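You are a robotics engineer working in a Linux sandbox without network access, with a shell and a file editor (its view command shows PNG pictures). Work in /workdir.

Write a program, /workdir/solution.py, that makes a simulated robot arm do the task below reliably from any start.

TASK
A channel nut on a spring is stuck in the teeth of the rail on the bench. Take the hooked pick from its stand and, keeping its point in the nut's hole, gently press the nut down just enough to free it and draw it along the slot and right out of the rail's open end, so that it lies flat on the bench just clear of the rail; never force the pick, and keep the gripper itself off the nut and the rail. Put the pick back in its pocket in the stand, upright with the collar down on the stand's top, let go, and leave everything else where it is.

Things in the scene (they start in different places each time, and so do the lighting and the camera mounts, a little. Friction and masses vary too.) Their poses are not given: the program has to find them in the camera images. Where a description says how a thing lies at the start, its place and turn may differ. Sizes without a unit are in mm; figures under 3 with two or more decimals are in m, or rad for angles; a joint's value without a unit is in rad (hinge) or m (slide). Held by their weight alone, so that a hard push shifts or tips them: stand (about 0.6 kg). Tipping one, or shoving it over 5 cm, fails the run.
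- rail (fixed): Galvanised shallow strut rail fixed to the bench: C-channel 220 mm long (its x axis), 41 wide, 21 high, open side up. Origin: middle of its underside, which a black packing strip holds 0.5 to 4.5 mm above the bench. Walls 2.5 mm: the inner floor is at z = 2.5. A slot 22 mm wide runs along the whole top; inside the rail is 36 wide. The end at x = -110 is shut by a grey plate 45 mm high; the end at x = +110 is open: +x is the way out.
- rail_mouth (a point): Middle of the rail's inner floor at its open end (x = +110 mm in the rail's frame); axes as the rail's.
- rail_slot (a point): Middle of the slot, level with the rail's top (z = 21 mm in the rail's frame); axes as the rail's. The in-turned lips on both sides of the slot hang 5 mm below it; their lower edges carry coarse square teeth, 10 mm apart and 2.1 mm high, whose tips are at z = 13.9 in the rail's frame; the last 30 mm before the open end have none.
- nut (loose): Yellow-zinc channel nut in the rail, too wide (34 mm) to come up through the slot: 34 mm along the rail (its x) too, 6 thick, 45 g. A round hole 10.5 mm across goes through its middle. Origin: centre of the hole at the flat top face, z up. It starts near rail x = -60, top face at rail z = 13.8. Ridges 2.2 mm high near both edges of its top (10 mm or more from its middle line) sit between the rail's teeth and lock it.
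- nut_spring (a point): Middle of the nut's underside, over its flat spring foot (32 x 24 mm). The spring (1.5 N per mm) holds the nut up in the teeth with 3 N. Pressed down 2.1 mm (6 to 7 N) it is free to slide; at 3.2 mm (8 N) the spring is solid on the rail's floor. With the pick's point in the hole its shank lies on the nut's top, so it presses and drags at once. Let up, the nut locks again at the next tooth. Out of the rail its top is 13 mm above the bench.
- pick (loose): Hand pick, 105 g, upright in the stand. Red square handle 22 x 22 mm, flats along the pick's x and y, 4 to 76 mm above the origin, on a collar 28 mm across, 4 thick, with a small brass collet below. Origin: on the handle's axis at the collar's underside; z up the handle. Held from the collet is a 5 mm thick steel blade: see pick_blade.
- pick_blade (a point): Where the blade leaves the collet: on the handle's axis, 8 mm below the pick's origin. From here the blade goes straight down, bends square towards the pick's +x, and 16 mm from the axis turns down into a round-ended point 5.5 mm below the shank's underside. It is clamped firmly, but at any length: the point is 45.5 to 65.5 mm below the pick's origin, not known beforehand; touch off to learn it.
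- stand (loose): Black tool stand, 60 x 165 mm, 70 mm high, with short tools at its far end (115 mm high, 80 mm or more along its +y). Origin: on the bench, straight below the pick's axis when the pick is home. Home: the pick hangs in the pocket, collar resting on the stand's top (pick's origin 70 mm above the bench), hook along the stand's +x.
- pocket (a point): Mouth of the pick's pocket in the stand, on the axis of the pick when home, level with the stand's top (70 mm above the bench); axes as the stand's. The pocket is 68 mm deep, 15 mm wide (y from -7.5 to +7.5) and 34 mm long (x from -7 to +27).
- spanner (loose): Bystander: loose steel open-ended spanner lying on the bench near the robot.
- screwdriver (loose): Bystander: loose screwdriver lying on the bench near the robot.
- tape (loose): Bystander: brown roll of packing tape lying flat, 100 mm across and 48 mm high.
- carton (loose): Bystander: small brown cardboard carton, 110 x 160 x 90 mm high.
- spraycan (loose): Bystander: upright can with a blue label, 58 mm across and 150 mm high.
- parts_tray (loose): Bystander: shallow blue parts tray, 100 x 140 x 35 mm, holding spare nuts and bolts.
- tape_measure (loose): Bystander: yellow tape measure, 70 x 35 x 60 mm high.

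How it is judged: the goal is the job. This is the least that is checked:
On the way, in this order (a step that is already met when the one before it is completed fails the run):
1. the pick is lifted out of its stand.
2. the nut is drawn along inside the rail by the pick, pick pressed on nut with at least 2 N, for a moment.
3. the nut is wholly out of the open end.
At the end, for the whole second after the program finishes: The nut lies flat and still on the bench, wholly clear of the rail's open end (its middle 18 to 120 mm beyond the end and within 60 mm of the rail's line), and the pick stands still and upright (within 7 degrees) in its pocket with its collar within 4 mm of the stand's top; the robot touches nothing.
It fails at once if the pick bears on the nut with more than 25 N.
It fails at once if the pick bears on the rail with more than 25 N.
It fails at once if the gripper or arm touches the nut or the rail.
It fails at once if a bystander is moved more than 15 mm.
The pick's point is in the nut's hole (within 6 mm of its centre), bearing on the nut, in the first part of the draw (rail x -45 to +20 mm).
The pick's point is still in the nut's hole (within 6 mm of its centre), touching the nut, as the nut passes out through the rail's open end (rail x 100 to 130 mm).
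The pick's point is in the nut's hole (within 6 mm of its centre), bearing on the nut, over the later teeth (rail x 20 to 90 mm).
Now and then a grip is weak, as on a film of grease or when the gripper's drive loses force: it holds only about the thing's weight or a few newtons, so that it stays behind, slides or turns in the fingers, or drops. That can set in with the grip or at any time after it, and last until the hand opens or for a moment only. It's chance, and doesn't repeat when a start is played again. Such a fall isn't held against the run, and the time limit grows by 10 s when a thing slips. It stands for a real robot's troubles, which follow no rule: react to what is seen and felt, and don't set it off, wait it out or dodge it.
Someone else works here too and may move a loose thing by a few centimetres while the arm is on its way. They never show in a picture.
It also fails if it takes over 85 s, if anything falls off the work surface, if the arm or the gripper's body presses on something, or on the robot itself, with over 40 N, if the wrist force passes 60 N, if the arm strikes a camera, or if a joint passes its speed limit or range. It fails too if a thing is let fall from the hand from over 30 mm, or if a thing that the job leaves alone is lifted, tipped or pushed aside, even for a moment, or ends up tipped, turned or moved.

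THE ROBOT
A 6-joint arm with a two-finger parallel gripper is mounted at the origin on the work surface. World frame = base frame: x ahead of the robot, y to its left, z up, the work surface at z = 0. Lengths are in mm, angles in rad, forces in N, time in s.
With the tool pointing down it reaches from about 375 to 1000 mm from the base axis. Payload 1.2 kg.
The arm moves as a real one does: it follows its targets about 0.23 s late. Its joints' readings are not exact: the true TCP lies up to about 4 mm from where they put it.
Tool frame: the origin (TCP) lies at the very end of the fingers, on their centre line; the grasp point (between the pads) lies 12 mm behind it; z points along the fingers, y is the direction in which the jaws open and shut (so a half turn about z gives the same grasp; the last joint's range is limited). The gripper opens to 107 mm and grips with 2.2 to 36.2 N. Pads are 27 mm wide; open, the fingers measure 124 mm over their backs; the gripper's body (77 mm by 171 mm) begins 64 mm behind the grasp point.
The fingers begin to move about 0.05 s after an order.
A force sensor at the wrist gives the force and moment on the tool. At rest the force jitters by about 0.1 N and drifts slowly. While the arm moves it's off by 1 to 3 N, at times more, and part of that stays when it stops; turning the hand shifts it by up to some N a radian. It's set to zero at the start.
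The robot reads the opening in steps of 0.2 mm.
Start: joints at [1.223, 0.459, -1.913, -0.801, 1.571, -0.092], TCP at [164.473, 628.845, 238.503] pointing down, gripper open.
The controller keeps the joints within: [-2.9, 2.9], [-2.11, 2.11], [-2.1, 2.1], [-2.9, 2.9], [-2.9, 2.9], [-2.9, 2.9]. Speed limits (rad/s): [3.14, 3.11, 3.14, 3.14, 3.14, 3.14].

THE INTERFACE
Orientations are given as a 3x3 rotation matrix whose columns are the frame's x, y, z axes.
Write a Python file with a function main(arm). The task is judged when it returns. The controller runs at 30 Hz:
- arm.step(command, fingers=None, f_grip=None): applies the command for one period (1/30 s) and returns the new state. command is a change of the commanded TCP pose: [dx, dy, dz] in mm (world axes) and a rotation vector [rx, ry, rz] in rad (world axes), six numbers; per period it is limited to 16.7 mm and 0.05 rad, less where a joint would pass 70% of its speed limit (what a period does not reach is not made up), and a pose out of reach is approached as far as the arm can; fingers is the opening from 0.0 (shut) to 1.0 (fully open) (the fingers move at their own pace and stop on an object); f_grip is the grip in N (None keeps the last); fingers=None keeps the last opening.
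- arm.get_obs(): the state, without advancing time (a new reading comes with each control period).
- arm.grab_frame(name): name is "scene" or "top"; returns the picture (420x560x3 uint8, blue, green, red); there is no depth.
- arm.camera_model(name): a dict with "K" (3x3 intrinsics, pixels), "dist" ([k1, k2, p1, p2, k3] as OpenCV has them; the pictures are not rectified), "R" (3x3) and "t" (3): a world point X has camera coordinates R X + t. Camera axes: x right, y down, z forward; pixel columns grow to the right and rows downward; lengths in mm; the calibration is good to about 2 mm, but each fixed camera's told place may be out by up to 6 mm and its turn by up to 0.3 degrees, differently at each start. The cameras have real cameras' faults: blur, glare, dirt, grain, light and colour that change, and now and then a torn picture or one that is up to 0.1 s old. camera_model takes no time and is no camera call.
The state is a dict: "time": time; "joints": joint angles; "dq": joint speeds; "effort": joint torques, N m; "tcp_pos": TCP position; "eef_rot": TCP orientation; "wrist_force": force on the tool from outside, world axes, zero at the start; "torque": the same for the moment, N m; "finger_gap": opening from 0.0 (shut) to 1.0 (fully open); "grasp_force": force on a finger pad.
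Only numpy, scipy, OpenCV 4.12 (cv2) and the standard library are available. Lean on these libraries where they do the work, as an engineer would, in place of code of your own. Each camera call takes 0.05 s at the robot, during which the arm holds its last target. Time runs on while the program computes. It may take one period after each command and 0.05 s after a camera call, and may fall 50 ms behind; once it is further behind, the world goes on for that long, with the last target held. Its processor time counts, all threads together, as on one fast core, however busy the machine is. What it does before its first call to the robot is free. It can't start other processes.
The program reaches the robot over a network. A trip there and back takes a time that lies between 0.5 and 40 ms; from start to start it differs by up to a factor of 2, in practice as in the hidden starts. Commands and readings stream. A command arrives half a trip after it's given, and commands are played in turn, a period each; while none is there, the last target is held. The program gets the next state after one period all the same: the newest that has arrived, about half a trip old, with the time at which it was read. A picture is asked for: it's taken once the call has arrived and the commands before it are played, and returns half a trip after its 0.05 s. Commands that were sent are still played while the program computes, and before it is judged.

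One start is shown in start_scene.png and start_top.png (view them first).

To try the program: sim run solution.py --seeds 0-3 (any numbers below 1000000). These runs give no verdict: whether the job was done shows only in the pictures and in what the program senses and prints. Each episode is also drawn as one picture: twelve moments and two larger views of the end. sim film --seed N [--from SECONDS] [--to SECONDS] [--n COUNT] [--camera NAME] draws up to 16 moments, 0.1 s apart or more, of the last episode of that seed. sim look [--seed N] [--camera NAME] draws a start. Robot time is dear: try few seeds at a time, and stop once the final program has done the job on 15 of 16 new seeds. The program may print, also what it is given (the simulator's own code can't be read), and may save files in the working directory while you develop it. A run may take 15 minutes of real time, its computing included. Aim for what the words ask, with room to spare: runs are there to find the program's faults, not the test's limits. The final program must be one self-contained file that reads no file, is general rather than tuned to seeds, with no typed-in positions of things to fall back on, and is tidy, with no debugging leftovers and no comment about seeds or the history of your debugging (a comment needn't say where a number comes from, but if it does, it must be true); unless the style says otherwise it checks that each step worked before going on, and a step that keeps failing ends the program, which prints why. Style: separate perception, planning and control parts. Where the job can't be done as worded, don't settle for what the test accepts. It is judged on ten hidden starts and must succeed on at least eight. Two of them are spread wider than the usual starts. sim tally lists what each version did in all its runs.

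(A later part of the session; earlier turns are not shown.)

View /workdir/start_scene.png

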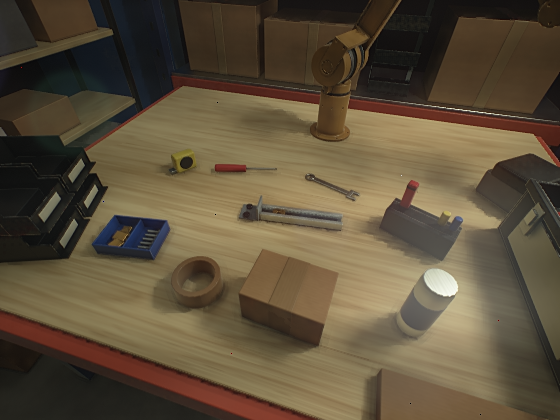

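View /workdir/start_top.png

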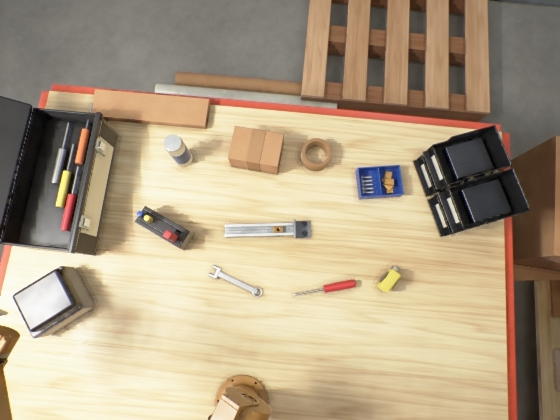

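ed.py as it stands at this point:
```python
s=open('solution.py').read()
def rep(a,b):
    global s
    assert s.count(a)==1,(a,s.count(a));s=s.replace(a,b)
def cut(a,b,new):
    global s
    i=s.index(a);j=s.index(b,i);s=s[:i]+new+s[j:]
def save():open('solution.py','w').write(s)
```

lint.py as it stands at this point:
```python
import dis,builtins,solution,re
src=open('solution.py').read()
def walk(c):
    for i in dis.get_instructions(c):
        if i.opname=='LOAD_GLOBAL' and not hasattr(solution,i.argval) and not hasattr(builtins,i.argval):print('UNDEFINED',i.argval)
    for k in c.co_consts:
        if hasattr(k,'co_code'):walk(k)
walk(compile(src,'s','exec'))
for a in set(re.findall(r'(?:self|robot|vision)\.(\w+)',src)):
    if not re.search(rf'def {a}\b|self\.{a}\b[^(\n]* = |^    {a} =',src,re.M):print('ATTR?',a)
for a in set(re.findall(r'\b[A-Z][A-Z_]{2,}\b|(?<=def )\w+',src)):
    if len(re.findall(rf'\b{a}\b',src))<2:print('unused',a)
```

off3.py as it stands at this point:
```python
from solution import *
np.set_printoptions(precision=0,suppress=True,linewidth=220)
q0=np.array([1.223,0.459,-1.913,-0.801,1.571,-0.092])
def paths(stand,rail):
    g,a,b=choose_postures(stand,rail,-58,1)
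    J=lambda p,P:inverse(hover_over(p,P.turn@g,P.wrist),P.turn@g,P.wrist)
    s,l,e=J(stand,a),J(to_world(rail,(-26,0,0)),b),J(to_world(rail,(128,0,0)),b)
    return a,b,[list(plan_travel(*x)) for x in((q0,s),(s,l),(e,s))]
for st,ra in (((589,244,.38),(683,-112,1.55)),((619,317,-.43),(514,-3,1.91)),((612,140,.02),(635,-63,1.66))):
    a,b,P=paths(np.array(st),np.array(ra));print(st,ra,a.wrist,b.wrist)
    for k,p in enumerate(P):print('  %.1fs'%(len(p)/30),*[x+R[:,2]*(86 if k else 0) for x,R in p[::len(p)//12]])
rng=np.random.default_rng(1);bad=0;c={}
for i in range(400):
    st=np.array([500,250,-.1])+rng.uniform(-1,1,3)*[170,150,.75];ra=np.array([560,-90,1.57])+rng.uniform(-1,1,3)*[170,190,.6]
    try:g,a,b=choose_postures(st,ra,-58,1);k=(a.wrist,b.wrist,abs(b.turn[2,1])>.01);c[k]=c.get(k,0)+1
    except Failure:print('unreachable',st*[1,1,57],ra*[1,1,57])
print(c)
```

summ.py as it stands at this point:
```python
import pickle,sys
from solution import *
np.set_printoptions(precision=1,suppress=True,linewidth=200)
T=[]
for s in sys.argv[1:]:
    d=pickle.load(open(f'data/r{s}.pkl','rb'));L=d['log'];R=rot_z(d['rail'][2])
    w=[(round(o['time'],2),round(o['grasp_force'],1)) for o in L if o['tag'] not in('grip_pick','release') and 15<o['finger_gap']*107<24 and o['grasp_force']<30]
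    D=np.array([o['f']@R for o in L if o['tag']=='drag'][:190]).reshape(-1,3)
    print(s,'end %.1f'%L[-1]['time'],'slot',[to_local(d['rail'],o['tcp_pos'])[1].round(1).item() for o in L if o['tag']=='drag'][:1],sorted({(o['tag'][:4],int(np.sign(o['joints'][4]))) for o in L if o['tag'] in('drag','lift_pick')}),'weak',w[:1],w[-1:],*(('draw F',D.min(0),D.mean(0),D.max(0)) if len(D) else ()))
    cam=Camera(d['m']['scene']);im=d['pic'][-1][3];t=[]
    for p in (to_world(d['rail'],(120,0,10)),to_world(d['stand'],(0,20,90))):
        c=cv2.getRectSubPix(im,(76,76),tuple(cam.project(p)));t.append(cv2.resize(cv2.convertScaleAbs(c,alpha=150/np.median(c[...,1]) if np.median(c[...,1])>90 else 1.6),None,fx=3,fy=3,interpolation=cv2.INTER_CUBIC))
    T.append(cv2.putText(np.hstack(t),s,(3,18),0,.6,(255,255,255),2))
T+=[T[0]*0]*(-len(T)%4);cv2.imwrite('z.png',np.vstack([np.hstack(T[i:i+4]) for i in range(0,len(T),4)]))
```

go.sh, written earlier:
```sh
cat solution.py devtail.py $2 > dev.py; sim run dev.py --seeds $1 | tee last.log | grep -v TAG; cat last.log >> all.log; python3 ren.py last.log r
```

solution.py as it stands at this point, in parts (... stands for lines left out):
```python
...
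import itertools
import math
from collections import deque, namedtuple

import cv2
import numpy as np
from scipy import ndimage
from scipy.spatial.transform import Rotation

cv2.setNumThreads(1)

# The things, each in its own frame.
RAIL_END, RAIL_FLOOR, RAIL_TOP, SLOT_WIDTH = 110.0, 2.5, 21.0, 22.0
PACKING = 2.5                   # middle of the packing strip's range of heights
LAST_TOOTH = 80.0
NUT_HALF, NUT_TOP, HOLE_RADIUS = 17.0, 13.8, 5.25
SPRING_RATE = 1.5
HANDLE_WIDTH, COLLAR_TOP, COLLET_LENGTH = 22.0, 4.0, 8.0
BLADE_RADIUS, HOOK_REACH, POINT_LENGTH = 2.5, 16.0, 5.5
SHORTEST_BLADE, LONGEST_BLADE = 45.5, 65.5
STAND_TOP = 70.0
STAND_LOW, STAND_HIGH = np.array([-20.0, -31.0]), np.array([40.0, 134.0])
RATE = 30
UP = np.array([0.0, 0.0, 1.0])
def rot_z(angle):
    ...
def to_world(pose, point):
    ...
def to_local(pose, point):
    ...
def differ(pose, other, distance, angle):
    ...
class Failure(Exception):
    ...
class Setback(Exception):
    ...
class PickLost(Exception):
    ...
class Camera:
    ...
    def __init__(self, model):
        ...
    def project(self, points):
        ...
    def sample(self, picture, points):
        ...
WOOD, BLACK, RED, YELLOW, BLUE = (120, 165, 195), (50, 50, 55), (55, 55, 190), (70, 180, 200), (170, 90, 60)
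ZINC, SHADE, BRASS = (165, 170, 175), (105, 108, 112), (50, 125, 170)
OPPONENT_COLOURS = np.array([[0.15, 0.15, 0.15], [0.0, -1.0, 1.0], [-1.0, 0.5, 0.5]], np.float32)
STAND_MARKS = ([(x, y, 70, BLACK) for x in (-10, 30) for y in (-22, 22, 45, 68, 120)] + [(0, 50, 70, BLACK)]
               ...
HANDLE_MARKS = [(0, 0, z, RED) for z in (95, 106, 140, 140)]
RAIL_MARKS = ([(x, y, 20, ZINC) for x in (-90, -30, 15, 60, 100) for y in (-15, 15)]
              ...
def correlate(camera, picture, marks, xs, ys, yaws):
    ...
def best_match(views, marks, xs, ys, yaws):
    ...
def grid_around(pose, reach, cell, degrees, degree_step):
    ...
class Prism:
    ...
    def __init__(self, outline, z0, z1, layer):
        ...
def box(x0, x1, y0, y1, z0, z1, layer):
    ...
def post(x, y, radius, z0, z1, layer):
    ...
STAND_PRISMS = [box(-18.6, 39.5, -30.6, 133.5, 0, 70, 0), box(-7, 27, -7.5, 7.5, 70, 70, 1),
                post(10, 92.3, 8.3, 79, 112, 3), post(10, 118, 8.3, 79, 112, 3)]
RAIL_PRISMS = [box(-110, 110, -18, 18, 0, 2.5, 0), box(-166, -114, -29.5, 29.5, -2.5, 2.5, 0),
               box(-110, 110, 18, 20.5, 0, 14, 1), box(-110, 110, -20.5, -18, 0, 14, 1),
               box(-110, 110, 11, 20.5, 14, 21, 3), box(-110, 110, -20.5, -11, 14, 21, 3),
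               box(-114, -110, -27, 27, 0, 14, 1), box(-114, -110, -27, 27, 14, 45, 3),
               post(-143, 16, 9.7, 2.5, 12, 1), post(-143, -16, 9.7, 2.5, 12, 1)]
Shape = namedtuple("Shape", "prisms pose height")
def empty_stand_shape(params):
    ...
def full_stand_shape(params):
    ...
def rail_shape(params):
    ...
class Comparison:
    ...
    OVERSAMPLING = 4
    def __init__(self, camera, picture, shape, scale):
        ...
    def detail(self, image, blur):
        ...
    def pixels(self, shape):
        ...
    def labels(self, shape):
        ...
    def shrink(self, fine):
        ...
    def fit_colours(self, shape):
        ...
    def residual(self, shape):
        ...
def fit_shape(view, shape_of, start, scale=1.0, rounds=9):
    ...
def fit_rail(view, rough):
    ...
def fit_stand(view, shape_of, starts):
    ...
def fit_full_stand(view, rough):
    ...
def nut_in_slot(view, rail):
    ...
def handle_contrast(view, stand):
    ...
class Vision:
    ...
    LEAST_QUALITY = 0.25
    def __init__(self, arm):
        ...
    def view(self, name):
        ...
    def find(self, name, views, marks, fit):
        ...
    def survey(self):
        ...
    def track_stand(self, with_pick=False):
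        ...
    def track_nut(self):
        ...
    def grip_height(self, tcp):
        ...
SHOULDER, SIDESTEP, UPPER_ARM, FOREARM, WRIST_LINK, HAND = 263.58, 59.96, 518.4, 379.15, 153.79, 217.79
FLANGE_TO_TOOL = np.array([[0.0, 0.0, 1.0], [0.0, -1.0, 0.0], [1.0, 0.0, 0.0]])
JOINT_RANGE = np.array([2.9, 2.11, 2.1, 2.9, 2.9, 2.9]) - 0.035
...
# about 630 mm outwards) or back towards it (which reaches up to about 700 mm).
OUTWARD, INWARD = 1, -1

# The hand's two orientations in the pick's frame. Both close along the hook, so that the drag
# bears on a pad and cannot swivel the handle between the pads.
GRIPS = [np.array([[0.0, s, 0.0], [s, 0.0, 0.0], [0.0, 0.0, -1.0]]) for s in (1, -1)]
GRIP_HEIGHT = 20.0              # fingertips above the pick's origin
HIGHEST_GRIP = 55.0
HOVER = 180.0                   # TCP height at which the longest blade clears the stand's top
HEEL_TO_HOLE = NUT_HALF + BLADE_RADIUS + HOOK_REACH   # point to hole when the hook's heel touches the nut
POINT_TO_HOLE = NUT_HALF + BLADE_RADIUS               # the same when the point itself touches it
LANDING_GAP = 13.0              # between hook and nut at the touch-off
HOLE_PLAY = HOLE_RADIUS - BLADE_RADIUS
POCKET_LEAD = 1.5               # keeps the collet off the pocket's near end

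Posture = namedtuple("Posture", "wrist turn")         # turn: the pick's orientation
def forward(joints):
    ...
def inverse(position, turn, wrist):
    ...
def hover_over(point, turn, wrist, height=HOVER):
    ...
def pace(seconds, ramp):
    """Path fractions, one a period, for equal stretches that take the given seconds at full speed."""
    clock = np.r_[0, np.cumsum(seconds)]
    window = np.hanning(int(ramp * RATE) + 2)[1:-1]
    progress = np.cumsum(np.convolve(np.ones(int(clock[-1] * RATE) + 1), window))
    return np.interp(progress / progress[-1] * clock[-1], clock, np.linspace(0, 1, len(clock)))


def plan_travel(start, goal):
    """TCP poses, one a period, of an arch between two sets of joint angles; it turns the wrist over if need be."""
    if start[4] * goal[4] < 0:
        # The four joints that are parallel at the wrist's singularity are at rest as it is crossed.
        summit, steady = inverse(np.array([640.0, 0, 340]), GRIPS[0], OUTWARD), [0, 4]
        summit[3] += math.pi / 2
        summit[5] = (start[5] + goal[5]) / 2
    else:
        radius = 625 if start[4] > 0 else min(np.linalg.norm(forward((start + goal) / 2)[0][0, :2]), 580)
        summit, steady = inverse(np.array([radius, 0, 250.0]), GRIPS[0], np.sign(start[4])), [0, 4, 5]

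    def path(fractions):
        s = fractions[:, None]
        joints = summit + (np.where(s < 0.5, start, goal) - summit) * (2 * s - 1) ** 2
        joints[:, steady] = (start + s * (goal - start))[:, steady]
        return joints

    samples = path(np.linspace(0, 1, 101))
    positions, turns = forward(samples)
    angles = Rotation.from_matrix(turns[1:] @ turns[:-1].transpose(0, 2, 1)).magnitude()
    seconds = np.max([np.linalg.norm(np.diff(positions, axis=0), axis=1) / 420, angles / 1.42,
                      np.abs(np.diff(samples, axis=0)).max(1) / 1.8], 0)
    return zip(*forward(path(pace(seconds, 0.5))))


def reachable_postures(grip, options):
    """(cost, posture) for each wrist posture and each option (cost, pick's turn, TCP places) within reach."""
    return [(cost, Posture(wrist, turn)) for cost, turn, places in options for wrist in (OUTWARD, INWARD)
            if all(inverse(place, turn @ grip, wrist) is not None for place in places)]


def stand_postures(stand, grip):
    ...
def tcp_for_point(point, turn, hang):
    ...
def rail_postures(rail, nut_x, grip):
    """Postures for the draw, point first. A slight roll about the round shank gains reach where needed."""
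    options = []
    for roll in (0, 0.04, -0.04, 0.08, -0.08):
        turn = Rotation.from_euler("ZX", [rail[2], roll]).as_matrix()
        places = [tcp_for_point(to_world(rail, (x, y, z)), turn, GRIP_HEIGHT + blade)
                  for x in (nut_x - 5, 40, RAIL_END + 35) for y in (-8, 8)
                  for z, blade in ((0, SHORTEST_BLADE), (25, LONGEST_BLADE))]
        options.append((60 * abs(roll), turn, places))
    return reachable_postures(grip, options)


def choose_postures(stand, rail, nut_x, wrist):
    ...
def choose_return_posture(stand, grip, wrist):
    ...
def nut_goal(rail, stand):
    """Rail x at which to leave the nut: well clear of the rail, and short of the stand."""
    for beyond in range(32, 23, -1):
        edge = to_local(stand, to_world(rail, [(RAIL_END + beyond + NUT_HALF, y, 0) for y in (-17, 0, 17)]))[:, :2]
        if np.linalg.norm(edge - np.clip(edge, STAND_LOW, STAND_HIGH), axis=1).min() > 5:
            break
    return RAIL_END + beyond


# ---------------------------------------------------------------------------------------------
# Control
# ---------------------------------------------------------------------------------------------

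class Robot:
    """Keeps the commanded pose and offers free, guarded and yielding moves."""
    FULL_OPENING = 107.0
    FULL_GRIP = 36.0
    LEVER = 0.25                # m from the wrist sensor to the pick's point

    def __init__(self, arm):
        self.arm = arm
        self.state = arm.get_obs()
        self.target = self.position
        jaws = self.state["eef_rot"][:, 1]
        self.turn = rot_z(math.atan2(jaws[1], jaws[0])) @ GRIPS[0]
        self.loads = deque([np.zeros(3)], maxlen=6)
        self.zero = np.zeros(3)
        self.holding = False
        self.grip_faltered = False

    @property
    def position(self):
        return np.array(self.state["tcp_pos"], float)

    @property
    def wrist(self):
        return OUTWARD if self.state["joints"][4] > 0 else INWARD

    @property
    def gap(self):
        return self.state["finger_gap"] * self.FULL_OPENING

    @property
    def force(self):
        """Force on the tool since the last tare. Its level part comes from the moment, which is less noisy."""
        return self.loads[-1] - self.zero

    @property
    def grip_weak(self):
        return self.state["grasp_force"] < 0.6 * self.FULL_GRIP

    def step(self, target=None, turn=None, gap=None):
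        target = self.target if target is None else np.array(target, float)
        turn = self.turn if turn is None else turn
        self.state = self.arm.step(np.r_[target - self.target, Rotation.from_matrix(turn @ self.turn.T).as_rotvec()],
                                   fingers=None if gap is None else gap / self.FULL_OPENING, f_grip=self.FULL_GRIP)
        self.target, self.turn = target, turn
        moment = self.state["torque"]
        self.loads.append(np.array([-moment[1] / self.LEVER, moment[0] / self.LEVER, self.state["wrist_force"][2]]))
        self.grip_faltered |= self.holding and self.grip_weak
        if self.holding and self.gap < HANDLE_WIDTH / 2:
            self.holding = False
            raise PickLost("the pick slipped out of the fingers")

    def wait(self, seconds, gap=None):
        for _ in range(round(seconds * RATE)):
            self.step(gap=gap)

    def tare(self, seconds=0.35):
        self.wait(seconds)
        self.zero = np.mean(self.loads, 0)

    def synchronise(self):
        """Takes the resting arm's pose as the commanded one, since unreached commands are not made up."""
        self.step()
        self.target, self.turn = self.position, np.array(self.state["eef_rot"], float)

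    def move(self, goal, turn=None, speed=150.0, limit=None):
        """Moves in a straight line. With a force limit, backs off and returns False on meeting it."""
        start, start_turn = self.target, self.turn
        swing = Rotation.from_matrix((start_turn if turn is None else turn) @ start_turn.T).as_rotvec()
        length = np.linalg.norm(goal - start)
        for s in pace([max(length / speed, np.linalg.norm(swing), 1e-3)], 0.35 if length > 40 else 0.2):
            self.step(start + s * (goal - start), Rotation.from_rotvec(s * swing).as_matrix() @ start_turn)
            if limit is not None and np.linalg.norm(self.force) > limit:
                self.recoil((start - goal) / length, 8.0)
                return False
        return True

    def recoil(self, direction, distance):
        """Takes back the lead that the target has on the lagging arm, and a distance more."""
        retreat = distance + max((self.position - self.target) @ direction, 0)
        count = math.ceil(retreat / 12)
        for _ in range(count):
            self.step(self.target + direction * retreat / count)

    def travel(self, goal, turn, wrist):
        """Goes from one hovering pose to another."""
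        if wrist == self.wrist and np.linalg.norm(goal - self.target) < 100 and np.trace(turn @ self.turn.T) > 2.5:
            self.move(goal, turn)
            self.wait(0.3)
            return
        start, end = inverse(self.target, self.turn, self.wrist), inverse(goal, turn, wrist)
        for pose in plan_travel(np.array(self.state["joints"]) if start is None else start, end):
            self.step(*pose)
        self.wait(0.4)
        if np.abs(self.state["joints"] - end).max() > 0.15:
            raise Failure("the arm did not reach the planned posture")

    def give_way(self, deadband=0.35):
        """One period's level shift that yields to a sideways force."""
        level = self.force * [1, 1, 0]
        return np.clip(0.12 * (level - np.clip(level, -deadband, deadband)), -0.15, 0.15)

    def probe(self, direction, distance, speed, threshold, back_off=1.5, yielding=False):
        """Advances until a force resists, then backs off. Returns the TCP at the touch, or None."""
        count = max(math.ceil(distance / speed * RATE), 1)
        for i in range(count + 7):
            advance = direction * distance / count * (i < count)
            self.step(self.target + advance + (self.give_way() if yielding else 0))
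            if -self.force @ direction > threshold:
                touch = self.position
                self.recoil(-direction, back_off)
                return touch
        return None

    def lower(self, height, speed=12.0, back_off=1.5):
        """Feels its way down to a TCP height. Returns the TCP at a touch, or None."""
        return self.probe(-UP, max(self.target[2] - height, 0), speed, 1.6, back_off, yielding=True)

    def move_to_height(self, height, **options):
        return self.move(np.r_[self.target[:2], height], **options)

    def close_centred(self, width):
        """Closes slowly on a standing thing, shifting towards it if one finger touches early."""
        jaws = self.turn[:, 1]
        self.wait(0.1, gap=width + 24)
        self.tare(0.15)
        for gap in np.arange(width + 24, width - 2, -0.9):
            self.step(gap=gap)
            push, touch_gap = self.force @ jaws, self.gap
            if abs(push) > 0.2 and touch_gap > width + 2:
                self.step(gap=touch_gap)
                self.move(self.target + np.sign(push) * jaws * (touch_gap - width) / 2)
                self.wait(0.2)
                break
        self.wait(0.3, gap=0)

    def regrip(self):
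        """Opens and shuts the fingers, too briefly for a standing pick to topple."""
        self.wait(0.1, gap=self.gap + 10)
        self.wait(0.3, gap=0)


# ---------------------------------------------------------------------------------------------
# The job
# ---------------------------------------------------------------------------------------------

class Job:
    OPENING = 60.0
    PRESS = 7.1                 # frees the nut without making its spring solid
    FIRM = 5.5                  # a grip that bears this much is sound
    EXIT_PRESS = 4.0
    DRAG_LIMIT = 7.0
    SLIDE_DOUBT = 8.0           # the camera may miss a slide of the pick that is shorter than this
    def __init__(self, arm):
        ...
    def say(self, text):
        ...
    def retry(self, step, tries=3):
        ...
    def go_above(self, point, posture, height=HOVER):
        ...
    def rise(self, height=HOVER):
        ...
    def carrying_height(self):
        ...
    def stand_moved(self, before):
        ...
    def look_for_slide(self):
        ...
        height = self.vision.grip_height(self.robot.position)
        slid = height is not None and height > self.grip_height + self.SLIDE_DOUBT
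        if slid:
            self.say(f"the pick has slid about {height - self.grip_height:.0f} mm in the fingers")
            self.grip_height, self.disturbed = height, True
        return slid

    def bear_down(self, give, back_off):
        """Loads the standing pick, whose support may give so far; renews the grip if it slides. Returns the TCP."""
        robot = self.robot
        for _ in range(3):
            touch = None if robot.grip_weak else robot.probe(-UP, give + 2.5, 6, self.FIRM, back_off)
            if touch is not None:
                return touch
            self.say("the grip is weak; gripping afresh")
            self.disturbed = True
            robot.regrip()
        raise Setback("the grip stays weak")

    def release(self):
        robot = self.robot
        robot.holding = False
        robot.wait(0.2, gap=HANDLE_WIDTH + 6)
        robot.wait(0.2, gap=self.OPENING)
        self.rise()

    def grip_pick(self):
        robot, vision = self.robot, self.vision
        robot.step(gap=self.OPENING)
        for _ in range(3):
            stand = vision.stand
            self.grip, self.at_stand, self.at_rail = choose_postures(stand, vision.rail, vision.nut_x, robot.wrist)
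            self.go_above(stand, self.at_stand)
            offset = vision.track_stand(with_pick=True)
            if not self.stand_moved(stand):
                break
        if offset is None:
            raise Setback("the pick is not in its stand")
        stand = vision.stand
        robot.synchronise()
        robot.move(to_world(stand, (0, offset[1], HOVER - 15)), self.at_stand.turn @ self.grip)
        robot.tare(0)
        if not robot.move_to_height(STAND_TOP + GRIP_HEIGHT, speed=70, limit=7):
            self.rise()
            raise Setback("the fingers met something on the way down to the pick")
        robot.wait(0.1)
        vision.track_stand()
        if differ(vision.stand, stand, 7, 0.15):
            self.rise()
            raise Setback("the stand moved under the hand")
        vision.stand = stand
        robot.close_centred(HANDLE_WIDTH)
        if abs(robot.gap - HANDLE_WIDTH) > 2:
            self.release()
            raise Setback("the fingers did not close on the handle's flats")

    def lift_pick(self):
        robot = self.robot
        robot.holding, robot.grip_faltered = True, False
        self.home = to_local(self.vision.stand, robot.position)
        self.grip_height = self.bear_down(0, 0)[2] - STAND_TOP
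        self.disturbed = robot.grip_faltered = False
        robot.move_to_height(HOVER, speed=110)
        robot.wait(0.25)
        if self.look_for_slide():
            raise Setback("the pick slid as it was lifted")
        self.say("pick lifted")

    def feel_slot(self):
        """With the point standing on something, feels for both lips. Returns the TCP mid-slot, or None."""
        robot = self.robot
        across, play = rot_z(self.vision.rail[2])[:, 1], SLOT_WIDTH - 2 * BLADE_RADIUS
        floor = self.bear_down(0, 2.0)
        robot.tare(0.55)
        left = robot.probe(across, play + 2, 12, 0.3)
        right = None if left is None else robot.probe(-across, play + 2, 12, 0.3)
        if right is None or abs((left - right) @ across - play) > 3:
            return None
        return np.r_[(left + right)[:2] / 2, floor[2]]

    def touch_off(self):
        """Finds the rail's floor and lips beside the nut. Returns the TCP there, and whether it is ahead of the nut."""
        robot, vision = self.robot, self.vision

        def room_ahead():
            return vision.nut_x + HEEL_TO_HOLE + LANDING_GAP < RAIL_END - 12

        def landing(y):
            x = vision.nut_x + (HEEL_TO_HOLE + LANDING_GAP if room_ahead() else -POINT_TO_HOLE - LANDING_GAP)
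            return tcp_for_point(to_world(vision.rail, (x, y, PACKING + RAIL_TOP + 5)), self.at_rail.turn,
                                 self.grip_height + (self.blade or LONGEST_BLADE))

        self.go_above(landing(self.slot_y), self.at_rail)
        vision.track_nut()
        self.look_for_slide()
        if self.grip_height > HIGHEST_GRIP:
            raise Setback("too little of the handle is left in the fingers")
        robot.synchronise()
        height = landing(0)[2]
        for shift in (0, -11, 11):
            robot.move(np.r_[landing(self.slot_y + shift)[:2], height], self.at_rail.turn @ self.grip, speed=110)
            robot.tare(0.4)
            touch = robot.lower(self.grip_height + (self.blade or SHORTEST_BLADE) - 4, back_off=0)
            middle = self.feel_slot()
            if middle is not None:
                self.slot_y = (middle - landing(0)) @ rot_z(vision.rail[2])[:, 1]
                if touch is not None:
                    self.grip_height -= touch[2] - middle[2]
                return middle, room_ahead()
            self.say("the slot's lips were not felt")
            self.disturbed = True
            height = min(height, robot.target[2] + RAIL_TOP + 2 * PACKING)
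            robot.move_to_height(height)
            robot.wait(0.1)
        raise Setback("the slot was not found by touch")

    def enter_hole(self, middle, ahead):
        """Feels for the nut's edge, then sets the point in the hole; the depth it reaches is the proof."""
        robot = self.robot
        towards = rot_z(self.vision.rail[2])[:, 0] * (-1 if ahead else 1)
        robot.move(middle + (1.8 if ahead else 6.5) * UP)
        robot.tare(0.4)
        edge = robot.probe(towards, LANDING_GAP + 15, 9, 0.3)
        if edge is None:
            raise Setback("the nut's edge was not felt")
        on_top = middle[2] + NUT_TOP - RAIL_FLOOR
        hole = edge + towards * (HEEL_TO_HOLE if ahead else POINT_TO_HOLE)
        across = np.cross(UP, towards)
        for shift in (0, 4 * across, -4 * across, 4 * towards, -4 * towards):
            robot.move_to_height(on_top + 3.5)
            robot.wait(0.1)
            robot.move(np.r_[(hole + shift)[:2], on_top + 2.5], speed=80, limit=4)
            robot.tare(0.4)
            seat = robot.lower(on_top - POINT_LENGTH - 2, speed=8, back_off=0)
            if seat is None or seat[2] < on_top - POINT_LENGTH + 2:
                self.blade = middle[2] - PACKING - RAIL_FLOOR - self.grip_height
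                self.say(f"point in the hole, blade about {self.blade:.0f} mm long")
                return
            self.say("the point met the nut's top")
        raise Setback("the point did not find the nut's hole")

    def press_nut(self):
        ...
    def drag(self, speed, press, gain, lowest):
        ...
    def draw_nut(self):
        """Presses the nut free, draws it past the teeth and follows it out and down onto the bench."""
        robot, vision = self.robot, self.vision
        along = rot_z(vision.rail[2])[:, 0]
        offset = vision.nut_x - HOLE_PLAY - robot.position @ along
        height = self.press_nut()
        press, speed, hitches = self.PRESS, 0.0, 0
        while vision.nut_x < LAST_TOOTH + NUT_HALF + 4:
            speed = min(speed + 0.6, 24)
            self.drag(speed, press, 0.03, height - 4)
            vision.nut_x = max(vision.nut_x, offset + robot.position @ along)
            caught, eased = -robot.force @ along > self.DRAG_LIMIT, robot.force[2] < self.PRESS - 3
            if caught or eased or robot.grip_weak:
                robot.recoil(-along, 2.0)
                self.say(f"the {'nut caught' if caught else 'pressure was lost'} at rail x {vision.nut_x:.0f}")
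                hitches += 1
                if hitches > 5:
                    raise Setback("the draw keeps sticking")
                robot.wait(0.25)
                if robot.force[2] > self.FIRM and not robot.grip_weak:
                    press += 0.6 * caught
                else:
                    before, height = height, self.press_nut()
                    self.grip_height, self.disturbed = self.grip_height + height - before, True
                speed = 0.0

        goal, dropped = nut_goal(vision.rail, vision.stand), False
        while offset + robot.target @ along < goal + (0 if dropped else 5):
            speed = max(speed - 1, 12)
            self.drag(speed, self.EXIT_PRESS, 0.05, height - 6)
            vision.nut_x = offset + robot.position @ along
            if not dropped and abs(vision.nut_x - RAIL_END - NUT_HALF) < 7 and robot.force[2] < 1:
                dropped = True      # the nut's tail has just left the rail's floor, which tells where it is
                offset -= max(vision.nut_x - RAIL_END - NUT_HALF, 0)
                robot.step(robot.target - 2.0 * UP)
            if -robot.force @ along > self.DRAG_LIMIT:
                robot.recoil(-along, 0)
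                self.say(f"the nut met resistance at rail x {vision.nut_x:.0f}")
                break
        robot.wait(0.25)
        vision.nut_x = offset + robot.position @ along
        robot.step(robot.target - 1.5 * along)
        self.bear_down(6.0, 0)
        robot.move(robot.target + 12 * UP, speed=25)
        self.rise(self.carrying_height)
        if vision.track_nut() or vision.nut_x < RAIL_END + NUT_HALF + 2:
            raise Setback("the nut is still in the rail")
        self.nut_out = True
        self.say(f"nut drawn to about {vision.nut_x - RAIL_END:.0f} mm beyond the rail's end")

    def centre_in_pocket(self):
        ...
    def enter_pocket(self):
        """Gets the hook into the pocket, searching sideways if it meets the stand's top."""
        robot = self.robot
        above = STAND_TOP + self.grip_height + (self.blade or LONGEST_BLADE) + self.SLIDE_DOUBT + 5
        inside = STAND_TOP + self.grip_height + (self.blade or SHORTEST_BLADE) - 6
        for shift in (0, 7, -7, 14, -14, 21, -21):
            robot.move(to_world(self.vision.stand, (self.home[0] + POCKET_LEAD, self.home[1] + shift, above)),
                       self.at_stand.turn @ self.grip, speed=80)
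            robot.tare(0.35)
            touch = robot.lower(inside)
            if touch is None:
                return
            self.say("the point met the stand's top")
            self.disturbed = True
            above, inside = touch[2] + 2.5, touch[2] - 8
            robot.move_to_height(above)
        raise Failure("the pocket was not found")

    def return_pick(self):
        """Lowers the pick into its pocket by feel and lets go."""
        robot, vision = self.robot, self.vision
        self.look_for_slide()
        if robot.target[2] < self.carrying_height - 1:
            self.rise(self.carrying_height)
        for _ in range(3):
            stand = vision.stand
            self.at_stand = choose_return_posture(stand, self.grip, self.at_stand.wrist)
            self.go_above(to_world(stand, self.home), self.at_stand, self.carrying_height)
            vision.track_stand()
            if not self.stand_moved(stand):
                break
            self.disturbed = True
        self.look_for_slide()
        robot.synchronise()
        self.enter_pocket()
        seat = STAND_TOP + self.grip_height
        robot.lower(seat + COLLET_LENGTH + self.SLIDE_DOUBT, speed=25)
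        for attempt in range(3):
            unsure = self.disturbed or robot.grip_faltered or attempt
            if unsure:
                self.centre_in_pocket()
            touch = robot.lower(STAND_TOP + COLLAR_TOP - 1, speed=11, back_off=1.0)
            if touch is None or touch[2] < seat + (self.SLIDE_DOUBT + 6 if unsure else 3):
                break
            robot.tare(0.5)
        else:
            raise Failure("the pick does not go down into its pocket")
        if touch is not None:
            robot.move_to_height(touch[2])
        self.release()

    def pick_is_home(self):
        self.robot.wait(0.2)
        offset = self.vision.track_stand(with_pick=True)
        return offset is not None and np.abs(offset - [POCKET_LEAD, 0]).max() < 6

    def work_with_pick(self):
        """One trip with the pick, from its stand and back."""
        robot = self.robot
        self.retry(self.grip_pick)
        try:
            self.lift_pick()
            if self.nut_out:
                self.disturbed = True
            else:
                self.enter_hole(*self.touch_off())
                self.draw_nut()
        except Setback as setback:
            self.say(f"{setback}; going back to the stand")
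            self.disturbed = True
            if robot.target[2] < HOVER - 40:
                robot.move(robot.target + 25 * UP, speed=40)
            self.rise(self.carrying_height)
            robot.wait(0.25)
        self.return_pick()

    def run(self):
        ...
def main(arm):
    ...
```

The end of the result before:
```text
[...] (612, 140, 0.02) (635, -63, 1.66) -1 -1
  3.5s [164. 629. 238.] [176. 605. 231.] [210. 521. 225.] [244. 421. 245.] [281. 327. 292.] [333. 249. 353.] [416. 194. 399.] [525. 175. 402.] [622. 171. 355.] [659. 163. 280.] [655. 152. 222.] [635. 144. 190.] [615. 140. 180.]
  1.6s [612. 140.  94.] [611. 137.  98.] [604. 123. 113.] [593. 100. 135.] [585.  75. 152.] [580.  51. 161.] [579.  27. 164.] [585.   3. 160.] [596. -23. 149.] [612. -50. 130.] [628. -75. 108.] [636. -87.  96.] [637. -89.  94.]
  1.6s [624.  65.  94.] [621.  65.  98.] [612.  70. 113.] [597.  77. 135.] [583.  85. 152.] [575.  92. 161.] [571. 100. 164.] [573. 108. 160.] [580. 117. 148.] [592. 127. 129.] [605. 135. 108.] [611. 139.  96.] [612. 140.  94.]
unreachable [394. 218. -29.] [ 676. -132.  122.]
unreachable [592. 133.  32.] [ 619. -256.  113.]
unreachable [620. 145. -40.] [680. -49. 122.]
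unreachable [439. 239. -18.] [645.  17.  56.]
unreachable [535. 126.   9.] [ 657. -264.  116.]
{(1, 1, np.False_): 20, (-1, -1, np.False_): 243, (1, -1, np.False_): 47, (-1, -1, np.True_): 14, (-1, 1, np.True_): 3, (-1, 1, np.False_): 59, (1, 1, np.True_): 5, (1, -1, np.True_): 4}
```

```bash
cd /workdir; [ -f v2.py ] || cp solution.py v2.py; cp v2.py solution.py; python3 - <<'E'
from ed import *
cut("def plan_travel","def reachable_postures",'''def raised(joints, height, inward_radius):
    """A tool-down posture at another height, with the same bearing and the same angle of the last joint."""
    radius = np.linalg.norm(forward(joints)[0][0, :2])
    radius = max(radius, 625) if joints[4] > 0 else min(radius, inward_radius)
    lifted = inverse(np.array([radius, 0, height]), GRIPS[0], np.sign(joints[4]))
    return np.r_[joints[0], lifted[1:5], joints[5]]


def arch(start, summit, goal, steady):
    """Rows of joint angles that pause at a summit midway, except for the steady joints."""
    s = np.linspace(0, 1, 101)[:, None]
    joints = summit + (np.where(s < 0.5, start, goal) - summit) * (2 * s - 1) ** 2
    joints[:, steady] = (start + s * (goal - start))[:, steady]
    return joints


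def wrist_turn(start, goal):
    """Rows of joint angles that turn the wrist over, high enough for the pick to swing clear of everything."""
    first, last = raised(start, 265, 560), raised(goal, 265, 560)
    summit = inverse(np.array([640.0, 0, 350]), GRIPS[0], OUTWARD)
    summit[3] += math.pi / 2
    summit[5] = (start[5] + goal[5]) / 2
    # The four joints that are parallel at the wrist's singularity are at rest as it is crossed.
    joints = np.vstack([np.linspace(start, first, 16), arch(first, summit, last, [0, 4]), np.linspace(last, goal, 16)])
    return ndimage.uniform_filter1d(np.pad(joints, ((4, 4), (0, 0)), "edge"), 9, axis=0, mode="nearest")


def plan_travel(start, goal):
    """TCP poses, one a period, that lead over the things on the bench from one set of joint angles to another."""
    if start[4] * goal[4] < 0:
        joints = wrist_turn(start, goal)
    else:
        joints = arch(start, raised((start + goal) / 2, 250, 580), goal, [0, 4, 5])
    positions, turns = forward(joints)
    angles = Rotation.from_matrix(turns[1:] @ turns[:-1].transpose(0, 2, 1)).magnitude()
    seconds = np.max([np.linalg.norm(np.diff(positions, axis=0), axis=1) / 380, angles / 1.42,
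                      np.abs(np.diff(joints, axis=0)).max(1) / 1.8], 0)
    path = make_interp_spline(np.linspace(0, 1, len(joints)), joints, k=1)
    return zip(*forward(path(pace(seconds, 0.5))))


''')
rep("from scipy.spatial","from scipy.interpolate import make_interp_spline\nfrom scipy.spatial")
rep("0.08, -0.08)","0.08, -0.08, 0.12, -0.12)")
rep("PRESS = 7.1 ","PRESS = 7.0 ")
rep("speed + 0.6, 24)","speed + 0.5, 17)")
rep("HIGHEST_GRIP = 55.0\n","HIGHEST_GRIP = 55.0\nLOWEST_TCP = COLLAR_TOP + SHORTEST_BLADE - 2          # any pick in the fingers has met the bench by then\n")
rep('''        for pose in plan_travel(np.array(self.state["joints"]) if start is None else start, end):
            self.step(*pose)
''','''        holding, self.holding = self.holding, False       # a loss is reported once the tool points down again
        for pose in plan_travel(np.array(self.state["joints"]) if start is None else start, end):
            self.step(*pose)
            self.grip_faltered |= holding and self.grip_weak
        self.holding = holding
''')
rep('''    @property
    def grip_weak''','''    @property
    def mean_force(self):
        return np.mean(self.loads, 0) - self.zero

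    @property
    def grip_weak''')
rep('''        """Advances until a force resists, then backs off. Returns the TCP at the touch, or None."""''','''        """Advances until a force resists, then backs off. Returns the TCP at the touch, or None.

        A sideways probe is given up if the grip weakens, as the pick would swivel in the fingers.
        """''')
rep('''                return touch
        return None
''','''                return touch
            if self.grip_weak and not direction[2]:
                self.recoil(-direction, 0)
                break
        return None
''')
cut("    def bear_down","    def release",'''    def bear_down(self, give, back_off, in_stand=False):
        """Loads the standing pick, whose support may give so far, and returns the TCP there.

        If the fingers slide, the grip is renewed, but only once something is felt to carry the pick.
        """
        robot = self.robot
        for _ in range(5):
            if not robot.grip_weak:
                touch = robot.probe(-UP, give + 2.5, 6, self.FIRM, back_off)
                if touch is not None:
                    self.disturbed |= robot.grip_faltered
                    robot.grip_faltered = False
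                    return touch
            elif not in_stand:
                robot.probe(-UP, give + 2.5, 6, 1.2, back_off=-0.5)
                robot.wait(0.2)
            if in_stand or robot.mean_force[2] > 0.8:
                self.say("the grip is weak; gripping afresh")
                robot.regrip()
        raise Setback("the pick does not bear a load")

    def withdraw(self):
        """Takes the pick up from the rail after a setback, making sure of the grip first."""
        robot = self.robot
        self.disturbed = True
        if robot.target[2] < HOVER - 5:
            robot.lower(LOWEST_TCP, back_off=0)
            self.bear_down(3.0, 0)
            robot.move(robot.target + 20 * UP, speed=40)
        self.rise(self.carrying_height)
        robot.wait(0.25)

''')
rep("self.bear_down(0, 0)[2] - STAND_TOP\n        self.disturbed = robot.grip_faltered = False","self.bear_down(0, 0, in_stand=True)[2] - STAND_TOP\n        self.disturbed = False")
rep("robot.holding, robot.grip_faltered = True, False","robot.holding = True")
rep('''        if self.look_for_slide():
            raise Setback("the pick slid as it was lifted")''','''        if self.look_for_slide() or robot.grip_weak:
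            raise Setback("the grip gave way as the pick was lifted")''')
cut("    def feel_slot","    def touch_off",'''    def feel_slot(self):
        """Feels down for the floor and sideways for both lips. Returns the TCP on the floor, mid-slot, or None."""
        robot = self.robot
        across, play = rot_z(self.vision.rail[2])[:, 1], SLOT_WIDTH - 2 * BLADE_RADIUS
        robot.lower(LOWEST_TCP, back_off=0)
        floor = self.bear_down(0, 2.0)
        robot.tare(0.55)
        lips = []
        for direction in (-across, across):
            lips.append(robot.probe(direction, play + 2, 12, 0.3))
            if robot.grip_faltered:
                return None
            if lips[-1] is None:
                robot.move(robot.target - 7 * direction, speed=40)
                robot.wait(0.2)
                return None
        if abs((lips[1] - lips[0]) @ across - play) > 3:
            return None
        return np.r_[(lips[0] + lips[1])[:2] / 2, floor[2]]

''')
cut("        height = landing(0)[2]\n","    def enter_hole",'''        for shift in (0, 11):
            robot.move(landing(self.slot_y + shift), self.at_rail.turn @ self.grip, speed=110)
            robot.tare(0.4)
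            for _ in range(2):      # a point that landed on a lip has been swept off it by the second try
                middle = self.feel_slot()
                if middle is not None:
                    self.slot_y = (middle - landing(0)) @ rot_z(vision.rail[2])[:, 1]
                    return middle, room_ahead()
                self.say("the slot's lips were not felt")
            robot.move_to_height(max(landing(0)[2], robot.target[2] + RAIL_TOP + 2 * PACKING))
            robot.wait(0.1)
        raise Setback("the slot was not found by touch")

''')
rep('''            robot.move_to_height(on_top + 3.5)
''','''            if robot.grip_faltered:
                raise Setback("the grip faltered after the touch-off")
            robot.move_to_height(on_top + 3.5)
''')
rep('''            robot.move(np.r_[(hole + shift)[:2], on_top + 2.5], speed=80, limit=4)
''','''            if not robot.move(np.r_[(hole + shift)[:2], on_top + 3], speed=45, limit=3):
                raise Setback("the hook met something on its way over the nut")
''')
rep('''                self.blade = middle[2] - PACKING - RAIL_FLOOR - self.grip_height
''','''                hang = middle[2] - PACKING - RAIL_FLOOR
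                self.blade = self.blade or float(np.clip(hang - self.grip_height, SHORTEST_BLADE, LONGEST_BLADE))
                self.grip_height = hang - self.blade
''')
rep("(self.blade or SHORTEST_BLADE) - 6\n","(SHORTEST_BLADE if self.disturbed else self.blade) - 6\n")
rep('''        robot.synchronise()
        self.enter_pocket()''','''        self.disturbed |= robot.grip_faltered
        robot.synchronise()
        self.enter_pocket()''')
rep('''            robot.tare(0.5)
        else:
            raise Failure("the pick does not go down into its pocket")
''','''            self.say("the pick stopped short of its seat")
            robot.tare(0.5)
''')
cut("    def work_with_pick","    def run(",'''    def extract_nut(self):
        for _ in range(2):
            try:
                self.enter_hole(*self.touch_off())
                self.draw_nut()
                return
            except Setback as setback:
                self.say(setback)
                self.withdraw()
        raise Setback("the nut did not come out with this grip")

    def work_with_pick(self):
        """One trip with the pick, from its stand and back. With the nut already out, it reseats the pick."""
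        self.retry(self.grip_pick)
        try:
            self.lift_pick()
            if self.nut_out:
                self.disturbed = True
            else:
                self.extract_nut()
        except Setback as setback:
            self.say(f"{setback}; putting the pick back")
            self.disturbed = True
            self.rise(self.carrying_height)
            self.robot.wait(0.25)
        self.return_pick()

''')
rep('''        def landing(y):
''','''        if vision.nut_x > RAIL_END + NUT_HALF + 2:
            raise Setback("the nut is too far out to be found by touch from inside the rail")

        def landing(y):
''') if 0 else None
rep('''        if vision.track_nut() or vision.nut_x < RAIL_END + NUT_HALF + 2:''','''        if vision.track_nut() or vision.nut_x < RAIL_END + NUT_HALF + 2:''')
save()
E
python3 lint.py | grep -v 'unused [A-Z]'; python3 off3.py | cut -c1-260; bash go.sh 22,31,35,49; python3 summ.py 22 31 35 49
```

View /workdir/z.png

```text
seed 22: stopped at 0.00 s: the program stopped with an error, or used up its computing time (0.0 s)
  peaks (forces smoothed over 0.04 s; joint_speed as a share of its limit): {'wrist_N': 0.0, 'joint_speed': 0.0}
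  printed:
    Traceback (most recent call last):
      File "/workdir/dev.py", line 14, in <module>
        _main = main
                ^^^^
    NameError: name 'main' is not defined. Did you mean: 'min'?
seed 31: stopped at 0.00 s: the program stopped with an error, or used up its computing time (0.0 s)
  peaks (forces smoothed over 0.04 s; joint_speed as a share of its limit): {'wrist_N': 0.0, 'joint_speed': 0.0}
  printed:
    Traceback (most recent call last):
      File "/workdir/dev.py", line 14, in <module>
        _main = main
                ^^^^
    NameError: name 'main' is not defined. Did you mean: 'min'?
seed 35: stopped at 0.00 s: the program stopped with an error, or used up its computing time (0.0 s)
  peaks (forces smoothed over 0.04 s; joint_speed as a share of its limit): {'wrist_N': 0.0, 'joint_speed': 0.0}
  printed:
    Traceback (most recent call last):
      File "/workdir/dev.py", line 14, in <module>
        _main = main
                ^^^^
    NameError: name 'main' is not defined. Did you mean: 'min'?
seed 49: stopped at 0.00 s: the program stopped with an error, or used up its computing time (0.0 s)
  peaks (forces smoothed over 0.04 s; joint_speed as a share of its limit): {'wrist_N': 0.0, 'joint_speed': 0.0}
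  printed:
    Traceback (most recent call last):
      File "/workdir/dev.py", line 14, in <module>
        _main = main
                ^^^^
    NameError: name 'main' is not defined. Did you mean: 'min'?
4 run
Traceback (most recent call last):
  File "<stdin>", line 2, in <module>
  File "/workdir/ed.py", line 7, in cut
    i=s.index(a);j=s.index(b,i);s=s[:i]+new+s[j:]
ValueError: substring not found
Traceback (most recent call last):
  File "/workdir/off3.py", line 10, in <module>
    a,b,P=paths(np.array(st),np.array(ra));print(st,ra,a.wrist,b.wrist)
          ~~~~~^^^^^^^^^^^^^^^^^^^^^^^^^^^
  File "/workdir/off3.py", line 5, in paths
    g,a,b=choose_postures(stand,rail,-58,1)
          ^^^^^^^^^^^^^^^
NameError: name 'choose_postures' is not defined
Traceback (most recent call last):
  File "/workdir/summ.py", line 6, in <module>
    d=pickle.load(open(f'data/r{s}.pkl','rb'));L=d['log'];R=rot_z(d['rail'][2])
                                                            ^^^^^
NameError: name 'rot_z' is not defined
```

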